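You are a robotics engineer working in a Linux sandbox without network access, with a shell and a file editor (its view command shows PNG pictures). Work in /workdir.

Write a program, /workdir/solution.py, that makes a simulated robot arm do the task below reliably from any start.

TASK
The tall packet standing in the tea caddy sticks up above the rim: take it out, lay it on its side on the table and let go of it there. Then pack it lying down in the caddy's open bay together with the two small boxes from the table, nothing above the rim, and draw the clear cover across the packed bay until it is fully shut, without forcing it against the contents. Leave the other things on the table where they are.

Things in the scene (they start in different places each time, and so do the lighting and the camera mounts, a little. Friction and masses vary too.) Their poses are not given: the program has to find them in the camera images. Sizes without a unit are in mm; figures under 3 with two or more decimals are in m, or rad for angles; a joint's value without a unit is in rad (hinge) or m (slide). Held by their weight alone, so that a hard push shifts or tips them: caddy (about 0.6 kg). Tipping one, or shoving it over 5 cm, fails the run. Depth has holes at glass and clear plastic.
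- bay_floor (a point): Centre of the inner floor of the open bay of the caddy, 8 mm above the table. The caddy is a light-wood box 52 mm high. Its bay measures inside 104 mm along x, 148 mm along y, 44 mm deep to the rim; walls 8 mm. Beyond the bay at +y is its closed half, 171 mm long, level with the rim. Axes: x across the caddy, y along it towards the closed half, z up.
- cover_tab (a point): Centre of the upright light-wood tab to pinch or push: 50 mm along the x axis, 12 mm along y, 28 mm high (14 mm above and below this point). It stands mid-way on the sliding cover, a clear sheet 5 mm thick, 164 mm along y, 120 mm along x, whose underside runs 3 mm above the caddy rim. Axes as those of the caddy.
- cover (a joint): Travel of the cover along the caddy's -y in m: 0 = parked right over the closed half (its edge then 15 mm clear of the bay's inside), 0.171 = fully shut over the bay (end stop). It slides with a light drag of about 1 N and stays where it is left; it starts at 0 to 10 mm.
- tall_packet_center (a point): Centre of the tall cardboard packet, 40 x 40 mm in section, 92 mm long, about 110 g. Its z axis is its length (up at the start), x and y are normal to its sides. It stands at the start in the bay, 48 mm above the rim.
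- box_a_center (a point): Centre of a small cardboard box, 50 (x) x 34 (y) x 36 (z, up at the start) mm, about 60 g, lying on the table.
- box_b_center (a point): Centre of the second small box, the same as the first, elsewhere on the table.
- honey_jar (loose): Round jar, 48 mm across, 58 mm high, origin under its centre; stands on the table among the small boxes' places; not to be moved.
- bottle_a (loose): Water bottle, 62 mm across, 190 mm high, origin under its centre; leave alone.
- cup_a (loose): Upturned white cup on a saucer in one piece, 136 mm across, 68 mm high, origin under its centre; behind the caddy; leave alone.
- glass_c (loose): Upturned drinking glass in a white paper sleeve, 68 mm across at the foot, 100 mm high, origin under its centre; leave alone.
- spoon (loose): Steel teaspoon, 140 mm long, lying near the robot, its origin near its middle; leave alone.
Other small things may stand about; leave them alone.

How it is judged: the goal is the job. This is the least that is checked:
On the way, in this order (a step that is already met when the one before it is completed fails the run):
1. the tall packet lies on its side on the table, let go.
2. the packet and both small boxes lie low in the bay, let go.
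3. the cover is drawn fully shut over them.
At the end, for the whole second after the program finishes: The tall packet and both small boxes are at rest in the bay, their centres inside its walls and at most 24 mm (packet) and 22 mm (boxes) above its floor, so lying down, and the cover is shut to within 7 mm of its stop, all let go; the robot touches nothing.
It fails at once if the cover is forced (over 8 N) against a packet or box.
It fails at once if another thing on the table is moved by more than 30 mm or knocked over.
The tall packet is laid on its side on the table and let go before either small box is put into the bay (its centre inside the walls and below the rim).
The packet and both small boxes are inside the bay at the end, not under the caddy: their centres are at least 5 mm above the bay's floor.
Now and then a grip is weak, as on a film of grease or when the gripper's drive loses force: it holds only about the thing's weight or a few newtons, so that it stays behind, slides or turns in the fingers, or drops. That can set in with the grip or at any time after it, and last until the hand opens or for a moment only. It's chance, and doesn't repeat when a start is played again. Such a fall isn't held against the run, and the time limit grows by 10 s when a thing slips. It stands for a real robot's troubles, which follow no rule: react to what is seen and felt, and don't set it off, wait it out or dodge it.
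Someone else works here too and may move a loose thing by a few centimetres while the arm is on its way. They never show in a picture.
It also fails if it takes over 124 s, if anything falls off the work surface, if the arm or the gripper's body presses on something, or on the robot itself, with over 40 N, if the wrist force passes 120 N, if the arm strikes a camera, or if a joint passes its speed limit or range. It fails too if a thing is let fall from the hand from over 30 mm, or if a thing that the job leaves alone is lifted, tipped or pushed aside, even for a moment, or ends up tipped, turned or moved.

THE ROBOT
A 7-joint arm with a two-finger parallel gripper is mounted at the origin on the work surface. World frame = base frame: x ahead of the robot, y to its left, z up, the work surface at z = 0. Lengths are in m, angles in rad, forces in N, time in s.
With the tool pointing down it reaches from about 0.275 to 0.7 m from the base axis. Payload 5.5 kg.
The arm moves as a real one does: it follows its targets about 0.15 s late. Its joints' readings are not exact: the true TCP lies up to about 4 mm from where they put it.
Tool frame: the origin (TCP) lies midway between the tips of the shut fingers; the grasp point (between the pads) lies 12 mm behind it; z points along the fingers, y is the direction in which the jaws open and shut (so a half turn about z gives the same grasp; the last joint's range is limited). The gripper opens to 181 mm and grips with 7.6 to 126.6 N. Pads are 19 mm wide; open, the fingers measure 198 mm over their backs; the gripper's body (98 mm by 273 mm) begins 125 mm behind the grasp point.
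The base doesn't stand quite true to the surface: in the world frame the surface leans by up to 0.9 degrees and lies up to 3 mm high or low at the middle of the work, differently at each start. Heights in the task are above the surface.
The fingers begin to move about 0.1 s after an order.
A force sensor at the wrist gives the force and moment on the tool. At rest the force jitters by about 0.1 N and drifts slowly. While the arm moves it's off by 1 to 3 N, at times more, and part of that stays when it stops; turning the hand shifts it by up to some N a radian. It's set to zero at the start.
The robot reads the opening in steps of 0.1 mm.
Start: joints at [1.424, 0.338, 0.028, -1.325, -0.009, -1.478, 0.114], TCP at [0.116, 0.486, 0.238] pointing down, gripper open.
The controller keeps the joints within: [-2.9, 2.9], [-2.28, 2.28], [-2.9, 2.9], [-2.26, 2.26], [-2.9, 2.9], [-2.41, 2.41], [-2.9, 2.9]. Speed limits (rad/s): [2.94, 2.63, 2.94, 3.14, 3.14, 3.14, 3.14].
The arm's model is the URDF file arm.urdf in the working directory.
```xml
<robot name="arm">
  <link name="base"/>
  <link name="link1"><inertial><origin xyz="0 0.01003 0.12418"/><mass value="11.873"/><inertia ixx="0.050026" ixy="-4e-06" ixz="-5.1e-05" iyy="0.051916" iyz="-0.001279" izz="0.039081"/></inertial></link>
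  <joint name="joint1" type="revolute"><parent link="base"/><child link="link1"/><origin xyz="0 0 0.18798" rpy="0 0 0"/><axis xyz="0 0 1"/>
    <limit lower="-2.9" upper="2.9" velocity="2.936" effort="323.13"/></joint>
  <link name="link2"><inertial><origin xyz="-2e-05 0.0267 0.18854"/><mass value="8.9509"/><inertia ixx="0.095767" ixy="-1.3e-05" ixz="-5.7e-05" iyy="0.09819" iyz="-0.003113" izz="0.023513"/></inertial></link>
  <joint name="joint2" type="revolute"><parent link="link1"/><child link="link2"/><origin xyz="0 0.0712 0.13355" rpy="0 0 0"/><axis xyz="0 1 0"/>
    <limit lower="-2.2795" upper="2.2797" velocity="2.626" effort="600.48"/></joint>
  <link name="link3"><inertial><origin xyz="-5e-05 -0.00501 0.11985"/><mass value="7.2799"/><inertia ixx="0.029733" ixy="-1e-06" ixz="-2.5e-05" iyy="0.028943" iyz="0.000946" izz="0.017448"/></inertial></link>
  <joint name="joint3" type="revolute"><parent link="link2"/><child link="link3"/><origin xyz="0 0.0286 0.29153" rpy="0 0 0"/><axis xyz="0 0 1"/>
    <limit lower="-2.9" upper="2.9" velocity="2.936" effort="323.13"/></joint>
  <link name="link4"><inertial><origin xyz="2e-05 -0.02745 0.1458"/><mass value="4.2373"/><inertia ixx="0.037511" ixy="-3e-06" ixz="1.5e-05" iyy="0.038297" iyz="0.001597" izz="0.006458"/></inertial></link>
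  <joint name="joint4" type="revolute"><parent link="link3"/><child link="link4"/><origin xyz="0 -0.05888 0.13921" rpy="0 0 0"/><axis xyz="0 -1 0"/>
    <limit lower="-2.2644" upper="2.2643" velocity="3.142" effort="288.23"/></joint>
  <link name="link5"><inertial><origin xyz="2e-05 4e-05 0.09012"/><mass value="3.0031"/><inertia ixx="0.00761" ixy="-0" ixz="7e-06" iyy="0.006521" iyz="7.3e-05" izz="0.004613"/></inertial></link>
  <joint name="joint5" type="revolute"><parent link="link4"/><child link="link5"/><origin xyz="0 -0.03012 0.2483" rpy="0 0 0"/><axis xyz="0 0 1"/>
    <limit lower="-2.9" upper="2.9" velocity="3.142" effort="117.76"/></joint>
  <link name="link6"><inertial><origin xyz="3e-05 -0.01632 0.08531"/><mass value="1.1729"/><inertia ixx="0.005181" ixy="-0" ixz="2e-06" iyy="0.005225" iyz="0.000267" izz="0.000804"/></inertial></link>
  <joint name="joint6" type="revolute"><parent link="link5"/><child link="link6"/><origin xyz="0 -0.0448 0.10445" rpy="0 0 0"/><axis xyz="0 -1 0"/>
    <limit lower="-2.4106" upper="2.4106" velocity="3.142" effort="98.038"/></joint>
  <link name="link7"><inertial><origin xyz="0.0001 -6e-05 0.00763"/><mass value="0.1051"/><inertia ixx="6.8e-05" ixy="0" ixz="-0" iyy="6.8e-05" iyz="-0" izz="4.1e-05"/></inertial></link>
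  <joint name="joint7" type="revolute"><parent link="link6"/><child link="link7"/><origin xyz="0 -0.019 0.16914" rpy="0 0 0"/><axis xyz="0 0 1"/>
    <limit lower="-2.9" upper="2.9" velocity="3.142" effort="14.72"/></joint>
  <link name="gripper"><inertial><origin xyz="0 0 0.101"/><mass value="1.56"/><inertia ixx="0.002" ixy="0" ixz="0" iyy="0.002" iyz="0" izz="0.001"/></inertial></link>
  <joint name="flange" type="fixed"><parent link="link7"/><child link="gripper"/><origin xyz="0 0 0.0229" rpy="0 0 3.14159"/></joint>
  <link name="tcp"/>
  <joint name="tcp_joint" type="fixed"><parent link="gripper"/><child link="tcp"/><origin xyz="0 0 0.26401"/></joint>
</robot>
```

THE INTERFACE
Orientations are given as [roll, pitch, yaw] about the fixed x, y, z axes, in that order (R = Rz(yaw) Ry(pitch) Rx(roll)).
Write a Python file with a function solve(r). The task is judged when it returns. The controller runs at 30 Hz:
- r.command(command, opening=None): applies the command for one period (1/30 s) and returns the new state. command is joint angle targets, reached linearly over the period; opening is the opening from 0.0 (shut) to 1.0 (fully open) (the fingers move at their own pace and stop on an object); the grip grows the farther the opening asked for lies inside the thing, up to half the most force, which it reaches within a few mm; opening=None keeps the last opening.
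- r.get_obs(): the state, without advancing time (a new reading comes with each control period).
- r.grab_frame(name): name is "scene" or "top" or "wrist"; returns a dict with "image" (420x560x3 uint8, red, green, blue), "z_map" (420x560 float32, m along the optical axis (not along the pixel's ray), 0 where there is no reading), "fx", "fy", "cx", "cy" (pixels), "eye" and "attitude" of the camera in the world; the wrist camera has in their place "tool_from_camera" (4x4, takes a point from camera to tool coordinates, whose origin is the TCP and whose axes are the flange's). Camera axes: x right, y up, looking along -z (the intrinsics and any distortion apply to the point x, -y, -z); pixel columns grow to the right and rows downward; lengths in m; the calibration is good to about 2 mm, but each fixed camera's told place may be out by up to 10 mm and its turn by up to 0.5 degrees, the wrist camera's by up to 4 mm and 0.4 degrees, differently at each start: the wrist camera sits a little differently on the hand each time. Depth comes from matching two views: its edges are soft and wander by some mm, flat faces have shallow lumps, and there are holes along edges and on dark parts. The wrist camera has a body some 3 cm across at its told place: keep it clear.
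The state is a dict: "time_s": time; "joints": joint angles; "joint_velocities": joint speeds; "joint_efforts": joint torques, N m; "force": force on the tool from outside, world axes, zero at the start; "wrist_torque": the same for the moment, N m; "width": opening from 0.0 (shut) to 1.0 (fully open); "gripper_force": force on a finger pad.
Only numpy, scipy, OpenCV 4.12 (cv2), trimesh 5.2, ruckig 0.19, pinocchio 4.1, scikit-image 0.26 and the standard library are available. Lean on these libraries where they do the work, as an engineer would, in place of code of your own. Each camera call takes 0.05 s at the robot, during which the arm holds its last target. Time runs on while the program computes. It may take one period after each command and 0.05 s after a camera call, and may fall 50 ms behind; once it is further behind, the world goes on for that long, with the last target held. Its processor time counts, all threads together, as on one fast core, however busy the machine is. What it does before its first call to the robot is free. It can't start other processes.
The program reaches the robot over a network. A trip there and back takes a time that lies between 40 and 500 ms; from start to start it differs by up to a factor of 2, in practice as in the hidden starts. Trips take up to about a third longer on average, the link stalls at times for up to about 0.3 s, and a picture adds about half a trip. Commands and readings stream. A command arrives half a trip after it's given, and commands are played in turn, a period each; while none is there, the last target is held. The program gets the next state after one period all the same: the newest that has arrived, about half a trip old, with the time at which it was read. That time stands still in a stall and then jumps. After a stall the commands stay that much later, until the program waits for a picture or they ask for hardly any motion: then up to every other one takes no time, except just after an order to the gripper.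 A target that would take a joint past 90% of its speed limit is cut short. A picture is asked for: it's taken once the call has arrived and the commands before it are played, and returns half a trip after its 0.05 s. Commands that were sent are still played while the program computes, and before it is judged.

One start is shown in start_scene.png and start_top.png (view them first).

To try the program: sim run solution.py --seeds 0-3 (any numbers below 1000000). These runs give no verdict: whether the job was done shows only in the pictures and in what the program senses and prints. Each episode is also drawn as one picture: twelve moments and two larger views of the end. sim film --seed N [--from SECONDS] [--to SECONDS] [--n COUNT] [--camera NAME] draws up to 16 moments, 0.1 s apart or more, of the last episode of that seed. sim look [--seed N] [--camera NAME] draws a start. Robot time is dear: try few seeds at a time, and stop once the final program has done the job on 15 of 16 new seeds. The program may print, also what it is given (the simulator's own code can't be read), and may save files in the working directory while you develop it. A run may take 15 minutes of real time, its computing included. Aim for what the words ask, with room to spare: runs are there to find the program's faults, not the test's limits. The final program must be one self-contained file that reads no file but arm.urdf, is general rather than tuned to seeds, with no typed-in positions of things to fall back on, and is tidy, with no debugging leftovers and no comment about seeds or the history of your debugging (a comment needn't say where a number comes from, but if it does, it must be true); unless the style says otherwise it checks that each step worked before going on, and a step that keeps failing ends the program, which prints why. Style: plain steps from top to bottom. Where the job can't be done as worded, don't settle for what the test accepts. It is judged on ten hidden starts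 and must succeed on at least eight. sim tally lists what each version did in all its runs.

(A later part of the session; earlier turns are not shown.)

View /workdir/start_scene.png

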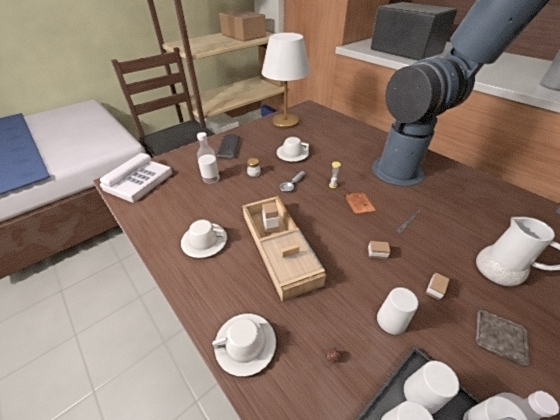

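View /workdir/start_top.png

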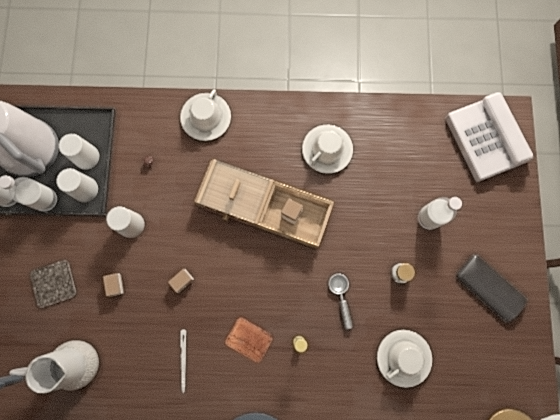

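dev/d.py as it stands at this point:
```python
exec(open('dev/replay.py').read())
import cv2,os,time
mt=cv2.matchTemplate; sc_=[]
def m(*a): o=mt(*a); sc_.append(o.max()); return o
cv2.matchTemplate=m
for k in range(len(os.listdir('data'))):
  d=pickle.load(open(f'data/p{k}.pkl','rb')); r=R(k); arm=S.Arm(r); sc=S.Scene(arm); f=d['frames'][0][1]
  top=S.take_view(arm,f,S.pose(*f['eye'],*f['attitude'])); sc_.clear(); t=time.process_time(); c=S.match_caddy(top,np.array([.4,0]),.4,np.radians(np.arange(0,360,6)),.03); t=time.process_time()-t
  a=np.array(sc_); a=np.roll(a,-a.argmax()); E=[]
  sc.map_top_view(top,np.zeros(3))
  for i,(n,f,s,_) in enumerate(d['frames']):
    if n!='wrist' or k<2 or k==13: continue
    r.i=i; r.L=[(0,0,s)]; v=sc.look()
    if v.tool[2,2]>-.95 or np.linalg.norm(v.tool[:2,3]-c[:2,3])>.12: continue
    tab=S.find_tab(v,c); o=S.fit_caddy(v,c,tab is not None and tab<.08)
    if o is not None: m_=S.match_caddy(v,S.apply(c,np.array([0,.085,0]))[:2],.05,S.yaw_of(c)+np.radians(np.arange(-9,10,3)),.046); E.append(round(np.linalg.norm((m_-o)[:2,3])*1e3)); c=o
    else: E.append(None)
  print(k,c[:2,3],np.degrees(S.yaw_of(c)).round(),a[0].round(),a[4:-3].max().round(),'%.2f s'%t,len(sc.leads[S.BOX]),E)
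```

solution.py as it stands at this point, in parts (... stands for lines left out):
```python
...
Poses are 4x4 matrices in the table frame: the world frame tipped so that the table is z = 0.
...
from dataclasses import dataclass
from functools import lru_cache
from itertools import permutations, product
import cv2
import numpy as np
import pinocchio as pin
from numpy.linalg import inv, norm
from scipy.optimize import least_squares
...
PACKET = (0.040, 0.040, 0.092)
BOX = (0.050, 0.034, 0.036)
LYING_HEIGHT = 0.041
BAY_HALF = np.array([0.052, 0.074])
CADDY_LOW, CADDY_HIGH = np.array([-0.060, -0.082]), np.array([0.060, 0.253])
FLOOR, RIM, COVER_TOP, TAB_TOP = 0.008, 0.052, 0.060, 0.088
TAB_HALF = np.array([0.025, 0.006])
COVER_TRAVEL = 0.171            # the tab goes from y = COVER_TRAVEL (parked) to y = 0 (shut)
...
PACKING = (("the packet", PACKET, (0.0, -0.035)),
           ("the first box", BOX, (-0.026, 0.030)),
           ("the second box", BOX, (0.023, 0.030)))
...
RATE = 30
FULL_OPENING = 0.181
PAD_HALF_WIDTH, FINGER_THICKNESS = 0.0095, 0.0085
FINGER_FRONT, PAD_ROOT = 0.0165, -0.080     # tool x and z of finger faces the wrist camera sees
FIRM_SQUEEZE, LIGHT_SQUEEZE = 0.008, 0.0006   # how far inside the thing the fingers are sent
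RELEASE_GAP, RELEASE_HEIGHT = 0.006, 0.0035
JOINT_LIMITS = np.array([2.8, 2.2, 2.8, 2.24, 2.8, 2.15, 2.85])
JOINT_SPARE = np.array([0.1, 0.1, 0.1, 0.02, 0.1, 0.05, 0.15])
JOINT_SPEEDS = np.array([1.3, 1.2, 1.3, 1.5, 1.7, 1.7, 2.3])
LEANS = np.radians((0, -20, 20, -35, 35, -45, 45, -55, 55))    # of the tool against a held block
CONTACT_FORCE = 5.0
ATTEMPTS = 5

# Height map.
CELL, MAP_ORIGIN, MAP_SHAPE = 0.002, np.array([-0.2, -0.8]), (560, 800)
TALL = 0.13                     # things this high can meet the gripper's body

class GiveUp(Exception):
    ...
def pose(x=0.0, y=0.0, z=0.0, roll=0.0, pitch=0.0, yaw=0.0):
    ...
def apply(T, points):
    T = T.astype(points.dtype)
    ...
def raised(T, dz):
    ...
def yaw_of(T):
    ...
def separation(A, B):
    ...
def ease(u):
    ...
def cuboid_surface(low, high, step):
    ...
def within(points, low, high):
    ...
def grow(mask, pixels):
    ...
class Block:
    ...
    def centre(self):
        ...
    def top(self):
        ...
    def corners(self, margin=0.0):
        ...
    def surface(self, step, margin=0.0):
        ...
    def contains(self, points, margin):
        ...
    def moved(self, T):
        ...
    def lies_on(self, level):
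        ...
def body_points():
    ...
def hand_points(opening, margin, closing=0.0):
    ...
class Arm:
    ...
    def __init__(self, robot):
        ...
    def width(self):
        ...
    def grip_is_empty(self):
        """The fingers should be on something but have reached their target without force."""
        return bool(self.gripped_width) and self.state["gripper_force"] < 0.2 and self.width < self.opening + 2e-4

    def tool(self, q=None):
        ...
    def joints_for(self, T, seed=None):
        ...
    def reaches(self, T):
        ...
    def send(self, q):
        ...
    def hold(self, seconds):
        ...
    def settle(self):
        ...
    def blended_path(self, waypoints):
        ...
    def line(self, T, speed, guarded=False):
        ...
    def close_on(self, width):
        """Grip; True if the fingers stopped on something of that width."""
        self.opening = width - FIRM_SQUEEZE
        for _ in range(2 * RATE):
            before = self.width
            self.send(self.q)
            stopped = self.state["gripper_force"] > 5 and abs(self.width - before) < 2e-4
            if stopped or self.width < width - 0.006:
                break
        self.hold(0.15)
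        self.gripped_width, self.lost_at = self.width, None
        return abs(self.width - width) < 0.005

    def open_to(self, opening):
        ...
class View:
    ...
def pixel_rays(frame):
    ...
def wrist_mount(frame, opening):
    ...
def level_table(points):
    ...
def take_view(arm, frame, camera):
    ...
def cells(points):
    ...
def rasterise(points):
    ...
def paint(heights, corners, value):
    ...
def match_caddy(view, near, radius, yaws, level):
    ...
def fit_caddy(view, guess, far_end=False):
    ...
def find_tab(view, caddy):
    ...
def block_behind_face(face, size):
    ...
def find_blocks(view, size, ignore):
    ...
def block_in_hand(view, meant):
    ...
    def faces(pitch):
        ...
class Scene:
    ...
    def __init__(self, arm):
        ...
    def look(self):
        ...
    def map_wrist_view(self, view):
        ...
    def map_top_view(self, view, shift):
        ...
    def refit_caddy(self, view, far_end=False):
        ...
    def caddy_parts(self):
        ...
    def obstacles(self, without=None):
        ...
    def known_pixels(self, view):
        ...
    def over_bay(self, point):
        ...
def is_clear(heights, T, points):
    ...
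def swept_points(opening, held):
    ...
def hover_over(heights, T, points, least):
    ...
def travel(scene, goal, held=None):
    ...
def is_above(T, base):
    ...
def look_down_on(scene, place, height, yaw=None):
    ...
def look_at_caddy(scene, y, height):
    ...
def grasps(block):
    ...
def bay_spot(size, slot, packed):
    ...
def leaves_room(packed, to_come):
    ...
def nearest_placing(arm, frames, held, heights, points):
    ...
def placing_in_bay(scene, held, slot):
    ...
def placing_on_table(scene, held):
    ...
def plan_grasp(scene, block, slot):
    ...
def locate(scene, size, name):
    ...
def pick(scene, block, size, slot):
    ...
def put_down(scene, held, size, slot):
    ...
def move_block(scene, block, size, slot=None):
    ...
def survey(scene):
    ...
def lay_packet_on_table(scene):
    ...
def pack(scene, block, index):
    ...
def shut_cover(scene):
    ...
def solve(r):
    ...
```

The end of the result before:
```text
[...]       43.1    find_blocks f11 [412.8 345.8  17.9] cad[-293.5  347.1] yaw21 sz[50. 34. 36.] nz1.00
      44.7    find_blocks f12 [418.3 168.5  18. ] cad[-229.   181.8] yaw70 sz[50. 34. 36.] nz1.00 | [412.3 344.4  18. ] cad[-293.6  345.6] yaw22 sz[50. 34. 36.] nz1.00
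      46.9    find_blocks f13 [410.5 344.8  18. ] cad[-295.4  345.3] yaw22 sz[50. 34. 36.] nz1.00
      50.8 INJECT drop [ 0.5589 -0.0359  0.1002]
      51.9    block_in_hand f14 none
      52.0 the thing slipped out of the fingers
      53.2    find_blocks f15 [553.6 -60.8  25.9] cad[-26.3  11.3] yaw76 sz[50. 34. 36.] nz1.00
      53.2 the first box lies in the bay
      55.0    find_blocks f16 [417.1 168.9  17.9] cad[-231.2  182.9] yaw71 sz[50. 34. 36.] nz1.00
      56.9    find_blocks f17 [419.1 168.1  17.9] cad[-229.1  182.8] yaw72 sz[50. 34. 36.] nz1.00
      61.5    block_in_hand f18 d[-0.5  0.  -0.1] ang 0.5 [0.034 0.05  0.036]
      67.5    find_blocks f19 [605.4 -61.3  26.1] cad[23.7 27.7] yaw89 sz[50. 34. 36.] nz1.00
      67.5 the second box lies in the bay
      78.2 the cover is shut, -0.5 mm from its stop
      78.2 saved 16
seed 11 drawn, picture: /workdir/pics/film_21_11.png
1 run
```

```bash
cd /workdir; cat > dev/d.py <<'E'
exec(open('dev/replay.py').read())
bh=S.block_in_hand; box={}
ini=S.Scene.__init__
def i2(s,a): ini(s,a); box['s']=s
S.Scene.__init__=i2
def b(v,m):
    o=bh(v,m)
    if o is None: return o
    out=[]
    for a in (-80,-60,-45,-30,-15,15,30,45,60,80):
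        p=bh(v,S.Block(m.pose@S.pose(x=.01,pitch=np.radians(a)),m.size))
        c1,c2=o.corners(),p.corners(); out.append(round(np.linalg.norm(c1[:,None]-c2[None],axis=2).min(1).max()*1e3))
    pl=[]
    for a in (-80,-45,-20,20,45,80):
        h=o.moved(S.pose(z=-.012)@S.pose(pitch=np.radians(a))@S.pose(z=.012)); T=S.placing_on_table(box['s'],h)
        pl.append(None if T is None else round(h.moved(T).top*1e3))
    print(o.size,out,pl); return o
S.block_in_hand=b
for k in (15,16,17): S.solve(R(k))
E
python dev/d.py | grep '^\['; sed -n '/^def grasps/,$p' solution.py; awk 'length>120' solution.py
```

```text
[0.092 0.04  0.04 ] [0, 0, 0, 0, 0, 0, 0, 0, 0, 0] [40, 40, 40, 92, 92, 40]
[0.092 0.04  0.04 ] [0, 0, 0, 0, 0, 0, 0, 0, 0, 0] [92, 40, 40, 40, 40, 92]
[0.034 0.05  0.036] [3, 3, 3, 0, 0, 0, 0, 0, 3, 3] [34, 34, 36, 36, 36, 34]
[0.092 0.04  0.04 ] [0, 0, 0, 0, 0, 0, 0, 0, 0, 0] [40, 40, 40, 92, 92, 40]
[0.092 0.04  0.04 ] [0, 0, 0, 0, 0, 0, 0, 0, 0, 0] [92, 40, 40, 40, 40, 92]
[0.034 0.05  0.036] [3, 3, 0, 0, 0, 0, 0, 0, 3, 3] [34, 36, 36, 36, 34, 34]
[0.092 0.04  0.04 ] [0, 0, 0, 0, 0, 0, 0, 0, 0, 0] [40, 40, 40, 92, 92, 40]
[0.092 0.04  0.04 ] [0, 0, 0, 0, 0, 0, 0, 0, 0, 0] [92, 40, 40, 40, 40, 92]
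[0.034 0.05  0.036] [3, 3, 0, 0, 0, 0, 0, 3, 3, 3] [34, 36, 36, 36, 36, 34]
[0.034 0.05  0.036] [3, 3, 0, 0, 0, 0, 0, 3, 3, 3] [34, 34, 36, 36, 36, 34]
def grasps(block):
    """(cost, tool pose, block in the tool frame) of the grasps; those that leave it standing cost most.

    In the tool frame the block's y axis runs between the jaws and its z axis is the one to end upwards.
    """
    options = []
    for order, jaw_sign, up_sign in product(permutations(range(3)), (1, -1), (1, -1)):
        size = block.size[list(order)]
        jaw, up = jaw_sign * block.pose[:3, order[1]], up_sign * block.pose[:3, order[2]]
        if abs(jaw[2]) > 0.6 or up[2] < -0.3:
            continue
        frame = pin.SE3(np.c_[np.cross(jaw, up), jaw, up], block.centre).homogeneous
        end = max(size[0] / 2 - 0.022, 0.0)
        for lean, along, shallow in product(LEANS, {0.0, -end, end}, (0.0, 0.013)):
            depth = min(0.010, (size[2] / 2 - 0.007 - PAD_HALF_WIDTH * abs(np.sin(lean))) / np.cos(lean),
                        0.03 - size[2] / 2)
            grip = pose(x=along, pitch=lean) @ pose(roll=np.pi) @ pose(z=depth - shallow)
            tilt = np.arccos(np.clip(-(frame @ grip)[2, 2], -1, 1))
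            if tilt < np.radians(56):
                off_centre = 3 * abs(along) - 8 * along * frame[2, 0]       # but a high hold is roomier
                cost = 3 * tilt ** 2 + 3 * lean ** 2 + off_centre + 60 * shallow + 30 * abs(size[1] - 0.05)
                options.append((cost + 10 * (size[2] > LYING_HEIGHT), frame @ grip, Block(inv(grip), size)))
    return options


def bay_spot(size, slot, packed):
    """A block's pose in the caddy's frame: clear of walls and contents, fingers included, and near
    its slot; or None. The block is gripped along its y axis."""
    grid = np.stack(np.meshgrid(*(np.arange(-half, half, 0.001) for half in BAY_HALF)), -1).reshape(-1, 2)
    taken = [block.surface(0.008) for block in packed]
    taken = np.unique(np.vstack(taken)[:, :2].round(3), axis=0) if packed else np.empty((0, 2))
    fingers = (PAD_HALF_WIDTH, (size[1] + RELEASE_GAP) / 2 + FINGER_THICKNESS)
    for yaw, halves in ((0.0, np.array([size[:2] / 2, fingers])),
                        (np.pi / 2, np.array([size[:2] / 2, fingers])[:, ::-1])):
        room = (BAY_HALF - halves.max(0) - abs(grid)).min(1)
        places, room = grid[room > 0], room[room > 0]
        for point, half in product(taken, halves):
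            room = np.minimum(room, np.maximum(abs(places[:, 0] - point[0]) - half[0],
                                               abs(places[:, 1] - point[1]) - half[1]))
        if len(room) and room.max() > 0.003:
            best = places[np.argmax(np.minimum(room, 0.007) - 0.01 * norm(places - slot, axis=1))]
            return pose(*best, FLOOR + size[2] / 2, yaw=yaw)
    return None


def leaves_room(packed, to_come):
    """Whether the things still to be packed fit into the bay beside these."""
    for _, size, slot in to_come:
        size = np.array(sorted(size))[[0, 2, 1]]
        spot = bay_spot(size, slot, packed)
        if spot is None:
            return False
        packed = packed + [Block(spot, size)]
    return True


def nearest_placing(arm, frames, held, heights, points):
    """Of the poses offered for the held block, the tool pose with the least joint motion and stretch."""
    tools = [frame @ inv(held.pose) for frame in frames]
    options = [(T, arm.reaches(T)) for T in tools if is_clear(heights, T, points)]
    options = [(norm((q - arm.q) / JOINT_SPEEDS) + 2 * max(0, q[3] - arm.home[3]), T)
               for T, q in options if q is not None]
    return min(options, key=lambda item: item[0], default=(0, None))[1]


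def placing_in_bay(scene, held, slot):
    """Tool pose that puts the held block into the bay, or None."""
    upright = held.pose[2, 2] < -np.cos(np.radians(12))
    if not upright or held.size[2] > LYING_HEIGHT or held.size[1] > 0.06:
        return None
    spot = bay_spot(held.size, slot, scene.packed)
    if spot is None:
        return None
    frames = [scene.caddy @ spot @ pose(yaw=yaw) for yaw in (0, np.pi)]
    return nearest_placing(scene.arm, frames, held, scene.obstacles(), body_points())


def placing_on_table(scene, held):
    """Tool pose that puts the held block on a bare patch of table, lying if the grip allows; or None."""
    heights = scene.obstacles()
    bare, low = (cv2.distanceTransform(free.astype(np.uint8), cv2.DIST_L2, 5) * CELL
                 for free in ((heights < 0.005) & ~scene.littered, heights < TALL))
    spots = np.mgrid[0:0.6:0.02, -0.6:0.6:0.02].reshape(2, -1).T
    spots = spots[(abs(norm(spots, axis=1) - 0.47) < 0.11) & (low[cells(spots)] > 0.18) & (bare[cells(spots)] > 0.06)]
    merit = np.minimum(bare[cells(spots)], 0.085) - 0.1 * norm(spots - scene.caddy[:2, 3], axis=1)
    merit += 0.02 * (norm(spots - held.moved(scene.arm.tool()).centre[:2], axis=1) < 0.012)     # already there
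    sides = [Block(held.pose @ pose(pitch=k * np.pi / 2), held.size[::-1] if k % 2 else held.size) for k in range(4)]
    sides = [side for side in sides if side.pose[2, 2] < -np.cos(np.radians(58))]
    points = hand_points(round(held.size[1] + 0.02, 3), 0.001)
    for side in sorted(sides, key=lambda side: (side.size[2] > LYING_HEIGHT, side.pose[2, 2])):
        for spot in spots[np.argsort(-merit)][:24:3]:
            frames = [pose(*spot, side.size[2] / 2, yaw=yaw) for yaw in np.radians(np.arange(0, 360, 30))]
            T = nearest_placing(scene.arm, frames, side, heights, points)
            if T is not None:
                return T
    return None


def plan_grasp(scene, block, slot):
    """(tool pose, opening, block in the tool frame) for a grasp that can take the block straight to
    its slot in the bay; failing that, or with no slot, for one that can lay it on the table."""
    arm, heights = scene.arm, scene.obstacles(without=block)
    now, options = arm.tool(), grasps(block)
    options.sort(key=lambda option: option[0] + 0.1 * separation(option[1], now)[1])
    for to_bay in (True, False) if slot else (False,):
        for _, T, held in options:
            gap = next((gap for gap in (0.040, 0.024, 0.014, 0.008)
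                        if is_clear(heights, T, hand_points(held.size[1] + gap, 0.002, gap - 0.006))), None)
            if gap is None or arm.reaches(T) is None:
                continue
            if (placing_in_bay(scene, held, slot) if to_bay else placing_on_table(scene, held)) is not None:
                return T, held.size[1] + gap, held
    raise GiveUp("there is no room to grasp the thing and put it down")


# ---------------------------------------------------------------- handling

def locate(scene, size, name):
    """Find a block of that size that is not yet packed: at the leads first, then all around."""
    sweep = [0.48 * np.array([np.cos(angle), np.sin(angle)]) for angle in (0.0, -0.7, 0.7)]
    leads = scene.leads[size]
    while leads or sweep:
        place = leads.pop(0) if leads else sweep.pop(0)
        if scene.over_bay(place):
            view = look_at_caddy(scene, 0.0, 0.15)
            scene.refit_caddy(view)
        else:
            view = look_down_on(scene, place, 0.19)
        blocks = find_blocks(view, size, scene.known_pixels(view))
        if blocks:
            return min(blocks, key=lambda block: round(norm(block.centre[:2] - place) / 0.03))
    raise GiveUp(f"{name} cannot be found")


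def pick(scene, block, size, slot):
    """Grasp and lift the block. Returns it in the tool frame, or None with a lead on where it is."""
    arm = scene.arm
    for looks in range(4):
        grasp, opening, held = plan_grasp(scene, block, slot)
        hover = hover_over(scene.obstacles(), grasp, swept_points(opening, None), block.top + 0.04 - grasp[2, 3])
        distance, angle = separation(raised(arm.tool(), hover[2, 3] - arm.tool()[2, 3]), hover)
        arm.opening = opening
        if looks and distance < 0.012 and angle < 0.15:
            break
        travel(scene, hover)
        view = scene.look()
        if view.tool[2, 2] < -0.95 and norm(block.centre[:2] - scene.caddy[:2, 3]) < 0.13:
            scene.refit_caddy(view)
        blocks = find_blocks(view, size, scene.known_pixels(view))
        blocks = [other for other in blocks if norm(other.centre - block.centre) < 0.08]
        if not blocks or looks == 3:
            print("the thing is not where the hand was aimed")
            scene.leads[size].insert(0, block.centre[:2])
            return None
        block = blocks[0]

    arm.line(raised(grasp, block.top + 0.03 - grasp[2, 3]), 0.2)
    arrived = arm.line(grasp, 0.1, guarded=True)
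    if arrived and arm.close_on(held.size[1]):
        arm.line(hover_over(scene.obstacles(without=block), grasp, swept_points(opening, held), 0.04), 0.2)
        paint(scene.heights, block.corners(0.007), 0)
        return held
    print("the fingers did not close on the thing" if arrived else "the fingers met something on the way down")
    arm.open_to(opening)
    arm.line(hover, 0.15)
    scene.leads[size].insert(0, block.centre[:2])
    return None


def put_down(scene, held, size, slot):
    """Set the held block down at its slot in the bay, or else on the table, and let go.

    Returns where to look for it afterwards.
    """
    arm = scene.arm
    thickness = min(size, key=lambda side: abs(side - arm.gripped_width))
    checked, troubles = False, 0
    for _ in range(3 * ATTEMPTS):
        if arm.lost_at is not None:
            print("the thing slipped out of the fingers")
            arm.gripped_width = None
            return arm.lost_at[:2]
        goal = placing_in_bay(scene, held, slot) if slot and troubles < 2 else None
        to_bay = goal is not None
        goal = goal if to_bay else placing_on_table(scene, held)
        if goal is None:
            raise GiveUp("there is nowhere to put the thing down")

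        # From above the goal, see how the block really sits in the hand, and aim again.
        hover = hover_over(scene.obstacles(), goal, swept_points(arm.width, held), 0.085 if to_bay else 0.04)
        distance, angle = separation(arm.tool(), hover)
        if not (checked and distance < 0.03 and angle < 0.25):
            travel(scene, hover, held)
            if arm.lost_at is None:
                view = scene.look()
                seen = block_in_hand(view, held)
                held = seen or held
                checked = not to_bay or (seen is not None and scene.refit_caddy(view))
                troubles += not checked
            continue

        # Held lightly, a block that meets something gives way in the fingers.
        arm.opening = thickness - LIGHT_SQUEEZE
        arm.line(hover, 0.15)
        arm.hold(0.15)
        arm.line(raised(goal, RELEASE_HEIGHT), 0.06, guarded=True)
        if arm.tool()[2, 3] < goal[2, 3] + 0.012:
            arm.hold(0.2)
            arm.open_to(thickness + (RELEASE_GAP if to_bay else 0.02))
            arm.line(raised(hover, 0.01), 0.2)
            return held.moved(goal).centre[:2]
        print("the thing did not go all the way down")
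        arm.opening = thickness - FIRM_SQUEEZE
        arm.line(hover, 0.1)
        checked, troubles = False, troubles + 1
    raise GiveUp("the thing in the hand cannot be put down")


def move_block(scene, block, size, slot=None):
    held = pick(scene, block, size, slot)
    if held is not None:
        scene.leads[size].insert(0, put_down(scene, held, size, slot))


# ---------------------------------------------------------------- the steps

def survey(scene):
    """Find the caddy, the boxes and the obstacles from above, then the caddy exactly from close by."""
    arm = scene.arm
    frame = arm.robot.grab_frame("top")
    top = take_view(arm, frame, pose(*frame["eye"], *frame["attitude"]))
    scene.map_top_view(top, np.zeros(3))
    rough = match_caddy(top, np.array([0.4, 0.0]), 0.4, np.radians(np.arange(0, 360, 6)), 0.03)
    scene.caddy = rough
    for height in (0.19, 0.23):
        view = look_at_caddy(scene, 0.03, height)
        if scene.refit_caddy(view):
            middle = np.r_[(CADDY_LOW + CADDY_HIGH) / 2, 0]
            scene.map_top_view(top, apply(scene.caddy, middle) - apply(rough, middle))
            scene.map_wrist_view(view)
            scene.tab = find_tab(view, scene.caddy) or scene.tab
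            scene.leads[PACKET] = [scene.caddy[:2, 3]]
            return
    raise GiveUp("the caddy cannot be found")


def lay_packet_on_table(scene):
    """Returns the packet as it lies there, let go."""
    packet = locate(scene, PACKET, "the packet")
    for _ in range(ATTEMPTS):
        move_block(scene, packet, PACKET)
        packet = locate(scene, PACKET, "the packet")
        if packet.lies_on(0.0) and not scene.over_bay(packet.centre):
            return packet
    raise GiveUp("the packet will not lie on its side on the table")


def pack(scene, block, index):
    """Put the block low into the bay, where it leaves room for what comes after it."""
    name, size, slot = PACKING[index]
    for _ in range(ATTEMPTS):
        if scene.over_bay(block.centre) and block.lies_on(FLOOR):
            packed = scene.packed + [block.moved(inv(scene.caddy))]
            if leaves_room(packed, PACKING[index + 1:]):
                scene.packed = packed
                return
        move_block(scene, block, size, slot)
        block = locate(scene, size, name)
    raise GiveUp(f"{name} will not lie in its place in the bay")


def shut_cover(scene):
    """Straddle the tab and draw it to the stop; unpinched, it cannot lift or twist the caddy."""
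    arm = scene.arm
    gap = 0.026
    for _ in range(ATTEMPTS):
        view = look_at_caddy(scene, COVER_TRAVEL / 2, 0.17)
        tab = find_tab(view, scene.caddy)
        if tab is None or not scene.refit_caddy(view, far_end=tab < COVER_TRAVEL / 2):
            continue
        scene.tab = find_tab(view, scene.caddy) or tab
        if scene.tab < 0.003:
            return
        local = apply(inv(scene.caddy), view.points[view.solid & ~view.hand])
        open_end = min(BAY_HALF[1], scene.tab - 0.088)
        if within(local, (-0.048, -0.07, RIM + 0.002), (0.048, open_end - 0.004, 0.12)).sum() > 30:
            raise GiveUp("something stands above the rim, so the cover must not be drawn")

        turn = pose(roll=np.pi, yaw=0 if view.tool[:3, 0] @ scene.caddy[:3, 0] > 0 else np.pi)
        start = scene.caddy @ pose(0, scene.tab, COVER_TOP + 0.009) @ turn
        end = scene.caddy @ pose(0, TAB_HALF[1] - gap / 2 - 0.001, COVER_TOP + 0.009) @ turn
        arm.opening = gap
        travel(scene, raised(start, 0.05))
        arm.settle()
        if arm.line(start, 0.08, guarded=True):
            arm.settle()
            if not arm.line(end, 0.08, guarded=True):
                print("the cover resisted")
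            arm.hold(0.3)
            arm.line(scene.caddy @ pose(y=0.004) @ inv(scene.caddy) @ arm.tool(), 0.05)
        arm.line(raised(arm.tool(), 0.06), 0.2)
    raise GiveUp("the cover will not shut")


def solve(r):
    scene = Scene(Arm(r))
    try:
        survey(scene)
        packet = lay_packet_on_table(scene)
        print("the packet lies on the table")
        pack(scene, packet, 0)
        print("the packet lies in the bay")
        pack(scene, locate(scene, BOX, "the first box"), 1)
        print("the first box lies in the bay")
        pack(scene, locate(scene, BOX, "the second box"), 2)
        print("the second box lies in the bay")
        shut_cover(scene)
        print(f"the cover is shut, {1000 * scene.tab:.1f} mm from its stop")
    except GiveUp as reason:
        print(f"stopped: {reason}")
```

```bash
cd /workdir; python - <<'E'
s=open('solution.py').read()
def rep(a,b):
    global s
    assert a in s,a
    s=s.replace(a,b)
rep('''            before = self.width
            self.send(self.q)
            stopped = self.state["gripper_force"] > 5 and abs(self.width - before) < 2e-4
            if stopped or self.width < width - 0.006:
''','''            time_before, width_before = self.state["time_s"], self.width
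            self.send(self.q)
            still = self.state["time_s"] > time_before and abs(self.width - width_before) < 2e-4
            if (still and self.state["gripper_force"] > PAD_TOUCH) or self.width < width - 0.006:
''')
rep('''        return bool(self.gripped_width) and self.state["gripper_force"] < 0.2 and self.width < self.opening + 2e-4
''','''        slack = self.state["gripper_force"] < PAD_TOUCH and self.width < self.opening + 2e-4
        return bool(self.gripped_width) and slack
''')
rep("CONTACT_FORCE = 5.0","CONTACT_FORCE, PAD_TOUCH = 5.0, 0.2     # N, at the wrist and on a pad")
open('solution.py','w').write(s)
E
sim run solution.py --seeds 100-107
```

```text
seed 100: ran (79.13 s, 1.7 s of it while the program computed)
  peaks (forces smoothed over 0.04 s; joint_speed as a share of its limit): {'wrist_N': 10.99, 'joint_speed': 0.72}
  printed:
    the packet lies on the table
    the packet lies in the bay
    the first box lies in the bay
    the thing slipped out of the fingers
    the second box lies in the bay
    the cover is shut, 0.3 mm from its stop
seed 101: ran (81.43 s, 1.72 s of it while the program computed)
  peaks (forces smoothed over 0.04 s; joint_speed as a share of its limit): {'wrist_N': 4.28, 'joint_speed': 0.7}
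  printed:
    the packet lies on the table
    the packet lies in the bay
    the first box lies in the bay
    the second box lies in the bay
    the cover is shut, -0.3 mm from its stop
seed 102: ran (79.93 s, 1.43 s of it while the program computed)
  peaks (forces smoothed over 0.04 s; joint_speed as a share of its limit): {'wrist_N': 19.92, 'joint_speed': 0.72}; upsets: ['box_a was moved 26 mm at 1.7 s']
  printed:
    the packet lies on the table
    the thing slipped out of the fingers
    the packet lies in the bay
    the first box lies in the bay
    the second box lies in the bay
    the cover is shut, -0.6 mm from its stop
seed 103: ran (71.88 s, 1.63 s of it while the program computed)
  peaks (forces smoothed over 0.04 s; joint_speed as a share of its limit): {'wrist_N': 3.92, 'joint_speed': 0.72}; upsets: ['box_a was moved 18 mm at 1.8 s']
  printed:
    the packet lies on the table
    the packet lies in the bay
    the first box lies in the bay
    the second box lies in the bay
    the cover is shut, 0.3 mm from its stop
seed 104: ran (71.22 s, 1.94 s of it while the program computed)
  peaks (forces smoothed over 0.04 s; joint_speed as a share of its limit): {'wrist_N': 4.1, 'joint_speed': 0.72}
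  printed:
    the packet lies on the table
    the packet lies in the bay
    the first box lies in the bay
    the second box lies in the bay
    the cover is shut, -0.2 mm from its stop
seed 105: ran (73.75 s, 2.58 s of it while the program computed)
  peaks (forces smoothed over 0.04 s; joint_speed as a share of its limit): {'wrist_N': 3.42, 'joint_speed': 0.69}; upsets: ['box_a was moved 29 mm at 49.3 s']
  printed:
    the packet lies on the table
    the packet lies in the bay
    the first box lies in the bay
    the second box lies in the bay
    the cover is shut, -0.5 mm from its stop
seed 106: ran (78.71 s, 2.23 s of it while the program computed)
  peaks (forces smoothed over 0.04 s; joint_speed as a share of its limit): {'wrist_N': 11.16, 'joint_speed': 0.72}
  printed:
    the packet lies on the table
    the packet lies in the bay
    the first box lies in the bay
    the second box lies in the bay
    the cover is shut, 0.6 mm from its stop
seed 107: ran (76.78 s, 2.13 s of it while the program computed)
  peaks (forces smoothed over 0.04 s; joint_speed as a share of its limit): {'wrist_N': 11.22, 'joint_speed': 0.72}
  printed:
    the packet lies on the table
    the packet lies in the bay
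    the first box lies in the bay
    the second box lies in the bay
    the cover is shut, 0.0 mm from its stop
seed 100 drawn, picture: /workdir/pics/film_31_100.png
seed 101 drawn, picture: /workdir/pics/film_31_101.png
seed 102 drawn, picture: /workdir/pics/film_31_102.png
seed 103 drawn, picture: /workdir/pics/film_31_103.png
seed 104 drawn, picture: /workdir/pics/film_31_104.png
seed 105 drawn, picture: /workdir/pics/film_31_105.png
seed 106 drawn, picture: /workdir/pics/film_31_106.png
seed 107 drawn, picture: /workdir/pics/film_31_107.png
8 run
```

```bash
cd /workdir; sim run solution.py --seeds 108-115 | grep -v -e 'lies ' -e printed -e drawn; cat > dev/ends.py <<'E'
import glob,cv2,sys,numpy as np
ims=[]
for s in range(int(sys.argv[1]),int(sys.argv[2])+1):
    im=cv2.imread(sorted(glob.glob(f'pics/film_*_{s}.png'))[-1]); a=im[675:1125,:600].copy()[60:330]; b=cv2.resize(im[675:,600:],(480,360))[50:320]; cv2.putText(a,str(s),(5,30),0,1,(0,255,255),2); ims.append(np.hstack([a,b]))
cv2.imwrite(sys.argv[3],np.vstack([np.hstack(ims[i:i+2]) for i in range(0,len(ims),2)]))
E
python dev/ends.py 100 107 m1.png; python dev/ends.py 108 115 m2.png
```

View /workdir/m1.png

View /workdir/m2.png

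```text
seed 108: ran (87.59 s, 3.65 s of it while the program computed)
  peaks (forces smoothed over 0.04 s; joint_speed as a share of its limit): {'wrist_N': 4.39, 'joint_speed': 0.73}; upsets: ['box_a was moved 27 mm at 17.5 s']
    the thing slipped out of the fingers
    the cover is shut, -0.7 mm from its stop
seed 109: ran (88.62 s, 3.74 s of it while the program computed)
  peaks (forces smoothed over 0.04 s; joint_speed as a share of its limit): {'wrist_N': 5.58, 'joint_speed': 0.72}
    the thing slipped out of the fingers
    the cover is shut, -0.3 mm from its stop
seed 110: ran (72.36 s, 4.08 s of it while the program computed)
  peaks (forces smoothed over 0.04 s; joint_speed as a share of its limit): {'wrist_N': 3.83, 'joint_speed': 0.71}
    the cover is shut, 0.2 mm from its stop
seed 111: ran (73.8 s, 3.15 s of it while the program computed)
  peaks (forces smoothed over 0.04 s; joint_speed as a share of its limit): {'wrist_N': 4.81, 'joint_speed': 0.72}
    the cover is shut, -1.6 mm from its stop
seed 112: ran (74.38 s, 1.67 s of it while the program computed)
  peaks (forces smoothed over 0.04 s; joint_speed as a share of its limit): {'wrist_N': 12.04, 'joint_speed': 0.72}
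    the cover is shut, -0.0 mm from its stop
seed 113: ran (80.6 s, 2.22 s of it while the program computed)
  peaks (forces smoothed over 0.04 s; joint_speed as a share of its limit): {'wrist_N': 16.64, 'joint_speed': 0.72}
    the thing is not where the hand was aimed
    the cover is shut, -0.6 mm from its stop
seed 114: ran (75.1 s, 1.46 s of it while the program computed)
  peaks (forces smoothed over 0.04 s; joint_speed as a share of its limit): {'wrist_N': 4.33, 'joint_speed': 0.7}
    the cover is shut, -0.1 mm from its stop
seed 115: ran (74.24 s, 1.78 s of it while the program computed)
  peaks (forces smoothed over 0.04 s; joint_speed as a share of its limit): {'wrist_N': 6.62, 'joint_speed': 0.71}
    the cover is shut, -0.4 mm from its stop
8 run
```

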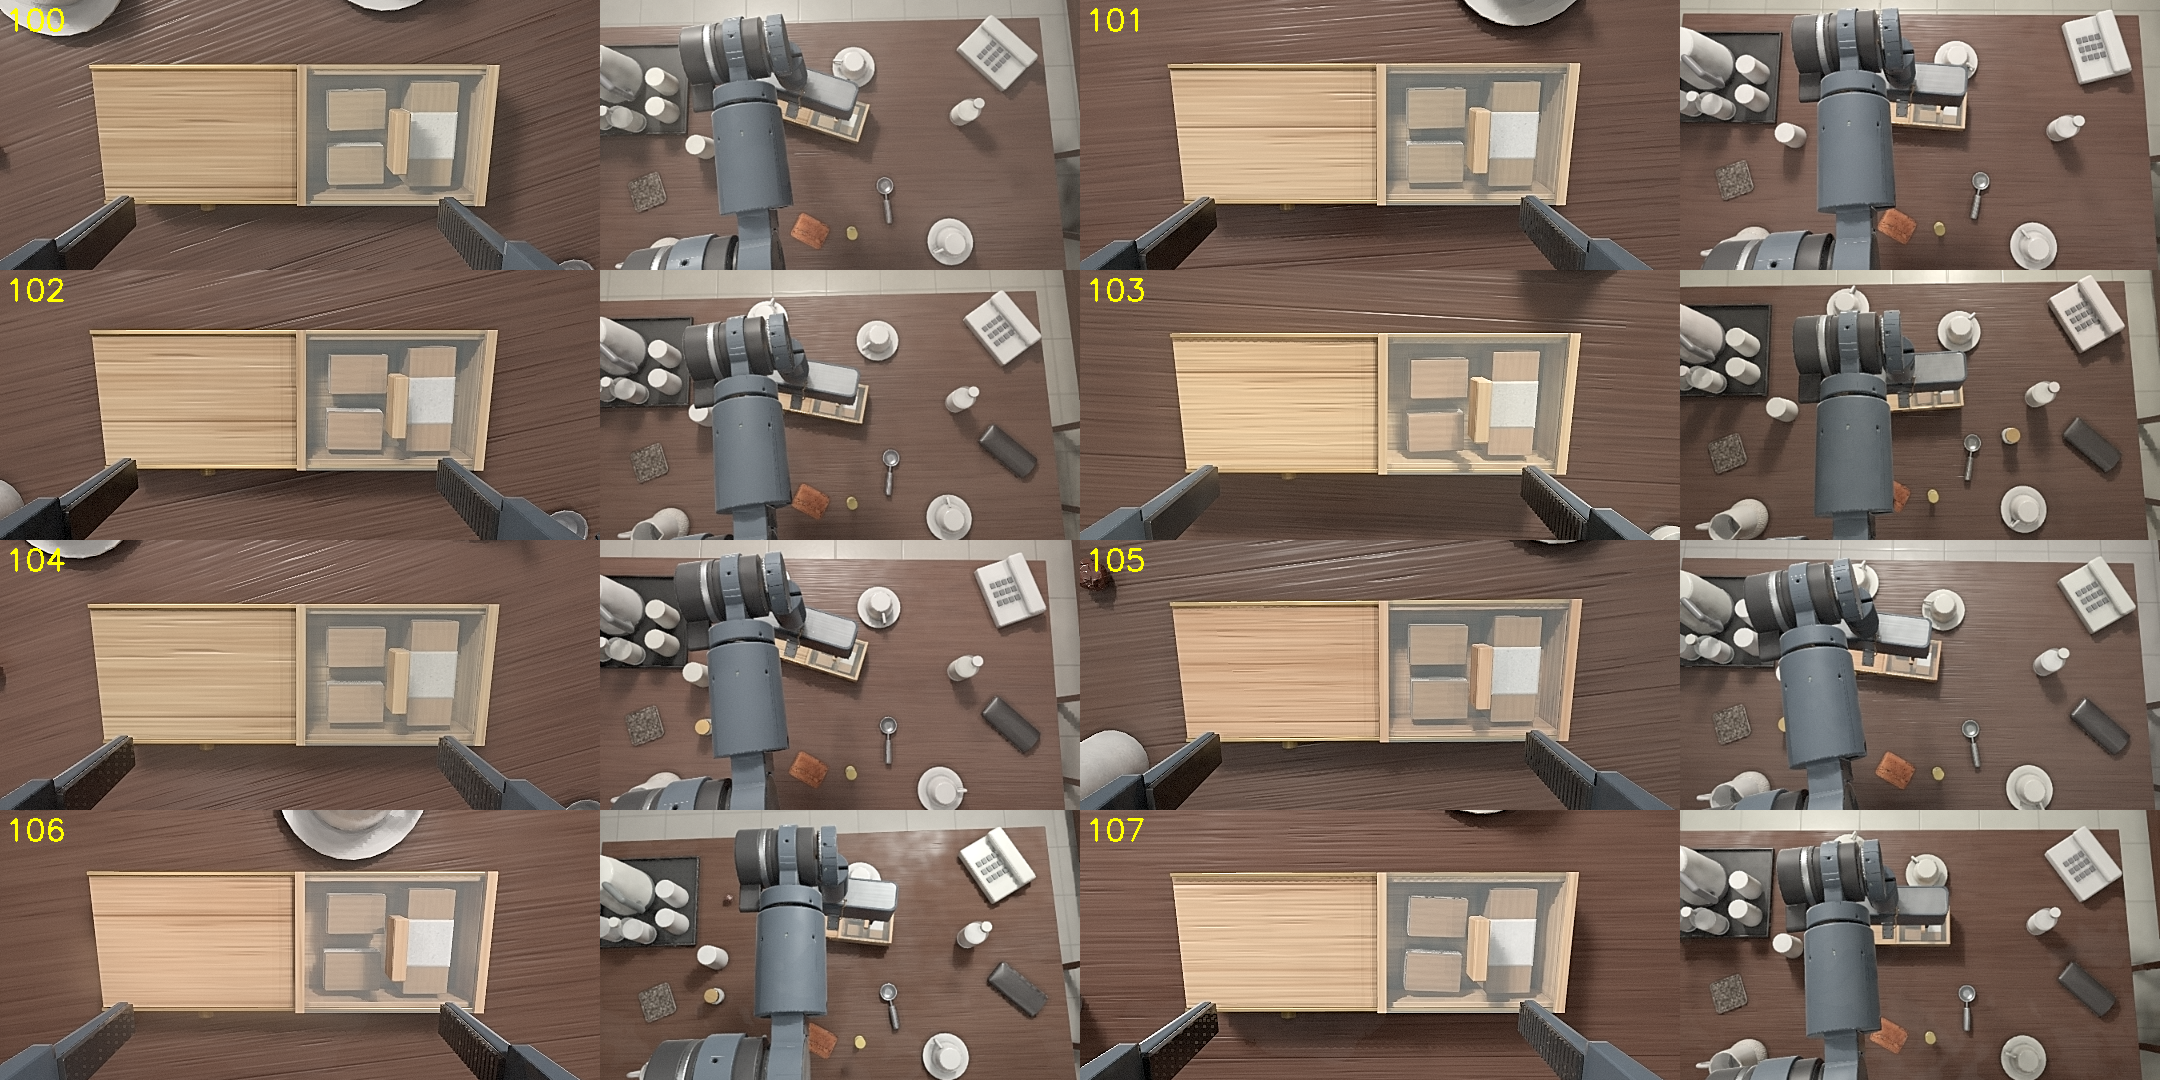

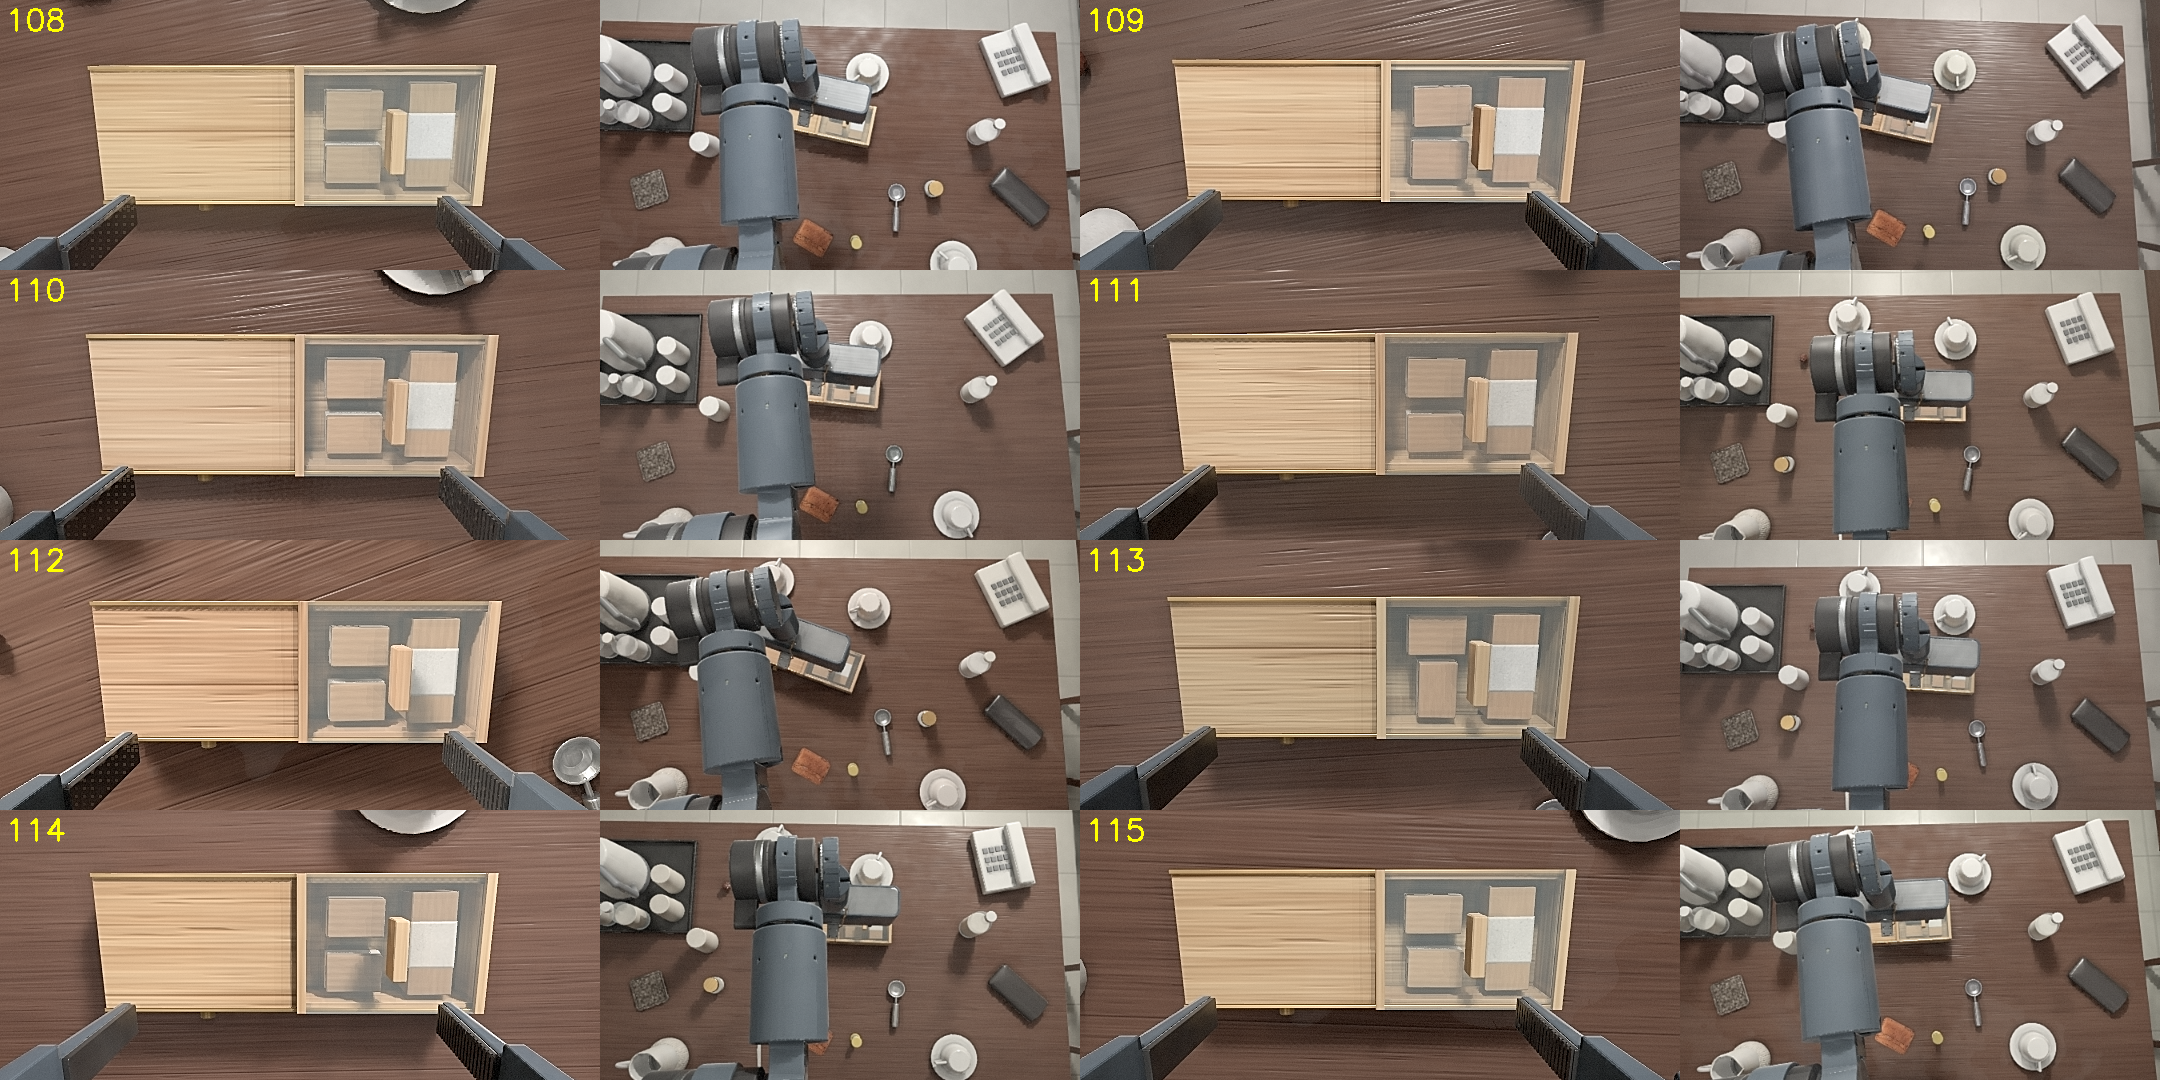

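```bash
cd /workdir; P=""; for s in 100 101; do P="$P $(sim look --seed $s --camera top | cut -d' ' -f2)"; done; python - $P <<'E'
import sys,glob,cv2,numpy as np
rows=[]
for s,p in zip((100,101),sys.argv[1:]):
    e=cv2.imread(sorted(glob.glob(f'pics/film_*_{s}.png'))[-1])[675:,600:]
    rows.append(np.hstack([cv2.imread(p),cv2.resize(e,(560,420))]))
cv2.imwrite('m.png',np.vstack(rows))
E
sim tally; grep -n -i -E "seed|debug|todo|pickle|open\(" solution.py; grep -n "^import\|^from" solution.py; wc -l solution.py; ls -l --time-style=full-iso solution.py pics/film_31_100.png
```

View /workdir/m.png

```text
versions 1-4: 12 runs
version 5, dev/i2.py: 1 runs, on seeds 6; peak wrist force 125 N, highest fall 90 mm, largest shift of a thing to be left alone 0 mm
version 6, dev/i3.py: 1 runs, on seeds 7; peak wrist force 3 N, highest fall 76 mm, largest shift of a thing to be left alone 0 mm
version 7, dev/i3.py: 1 runs, on seeds 8; peak wrist force 120 N, highest fall 106 mm, largest shift of a thing to be left alone 0 mm
version 8, dev/i2.py: 1 runs, on seeds 6; peak wrist force 6 N, highest fall 54 mm, largest shift of a thing to be left alone 0 mm
version 9, dev/i1.py: 1 runs, on seeds 5; peak wrist force 37 N, highest fall 79 mm, largest shift of a thing to be left alone 0 mm
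version 10, dev/i1.py: 1 runs, on seeds 9; peak wrist force 3 N, highest fall 0 mm, largest shift of a thing to be left alone 0 mm
version 11, dev/i2.py: 1 runs, on seeds 10; peak wrist force 126 N, highest fall 45 mm, largest shift of a thing to be left alone 0 mm
version 12, dev/i3.py: 1 runs, on seeds 8; peak wrist force 4 N, highest fall 88 mm, largest shift of a thing to be left alone 0 mm
version 13, dev/i1.py: 1 runs, on seeds 9; peak wrist force 4 N, highest fall 67 mm, largest shift of a thing to be left alone 0 mm
version 14, dev/i3.py: 1 runs, on seeds 11; peak wrist force 4 N, highest fall 58 mm, largest shift of a thing to be left alone 0 mm
version 15, dev/i2.py: 1 runs, on seeds 10; peak wrist force 4 N, highest fall 44 mm, largest shift of a thing to be left alone 0 mm
version 16, solution.py as it stands: 16 runs, on seeds 100-115; peak wrist force 20 N, highest fall 1 mm, largest shift of a thing to be left alone 0 mm
189:    def joints_for(self, T, seed=None):
191:        if seed is None:
197:            q = seed.copy()
7:from dataclasses import dataclass
8:from functools import lru_cache
9:from itertools import permutations, product
11:import cv2
12:import numpy as np
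13:import pinocchio as pin
14:from numpy.linalg import inv, norm
15:from scipy.optimize import least_squares
1030 solution.py
-rw-r--r-- 1 agent agent 2053974 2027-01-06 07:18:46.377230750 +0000 pics/film_31_100.png
-rw-r--r-- 1 agent agent   48553 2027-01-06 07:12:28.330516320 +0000 solution.py
```

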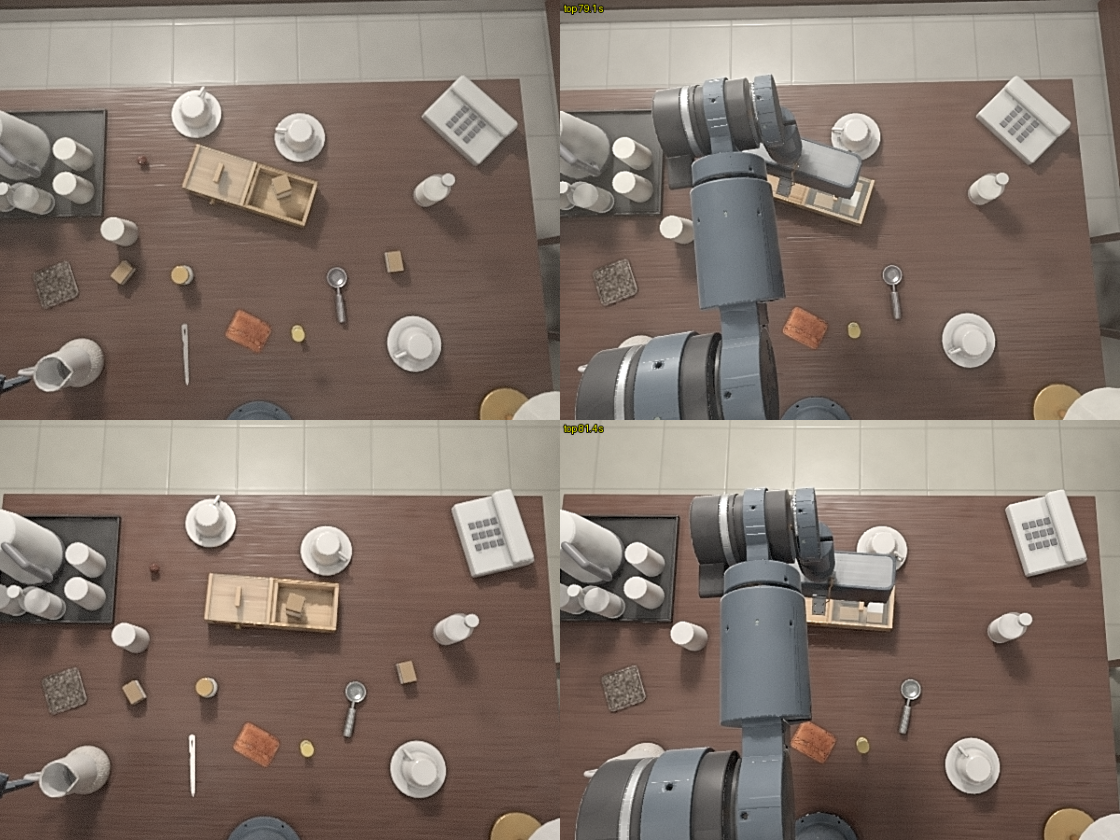

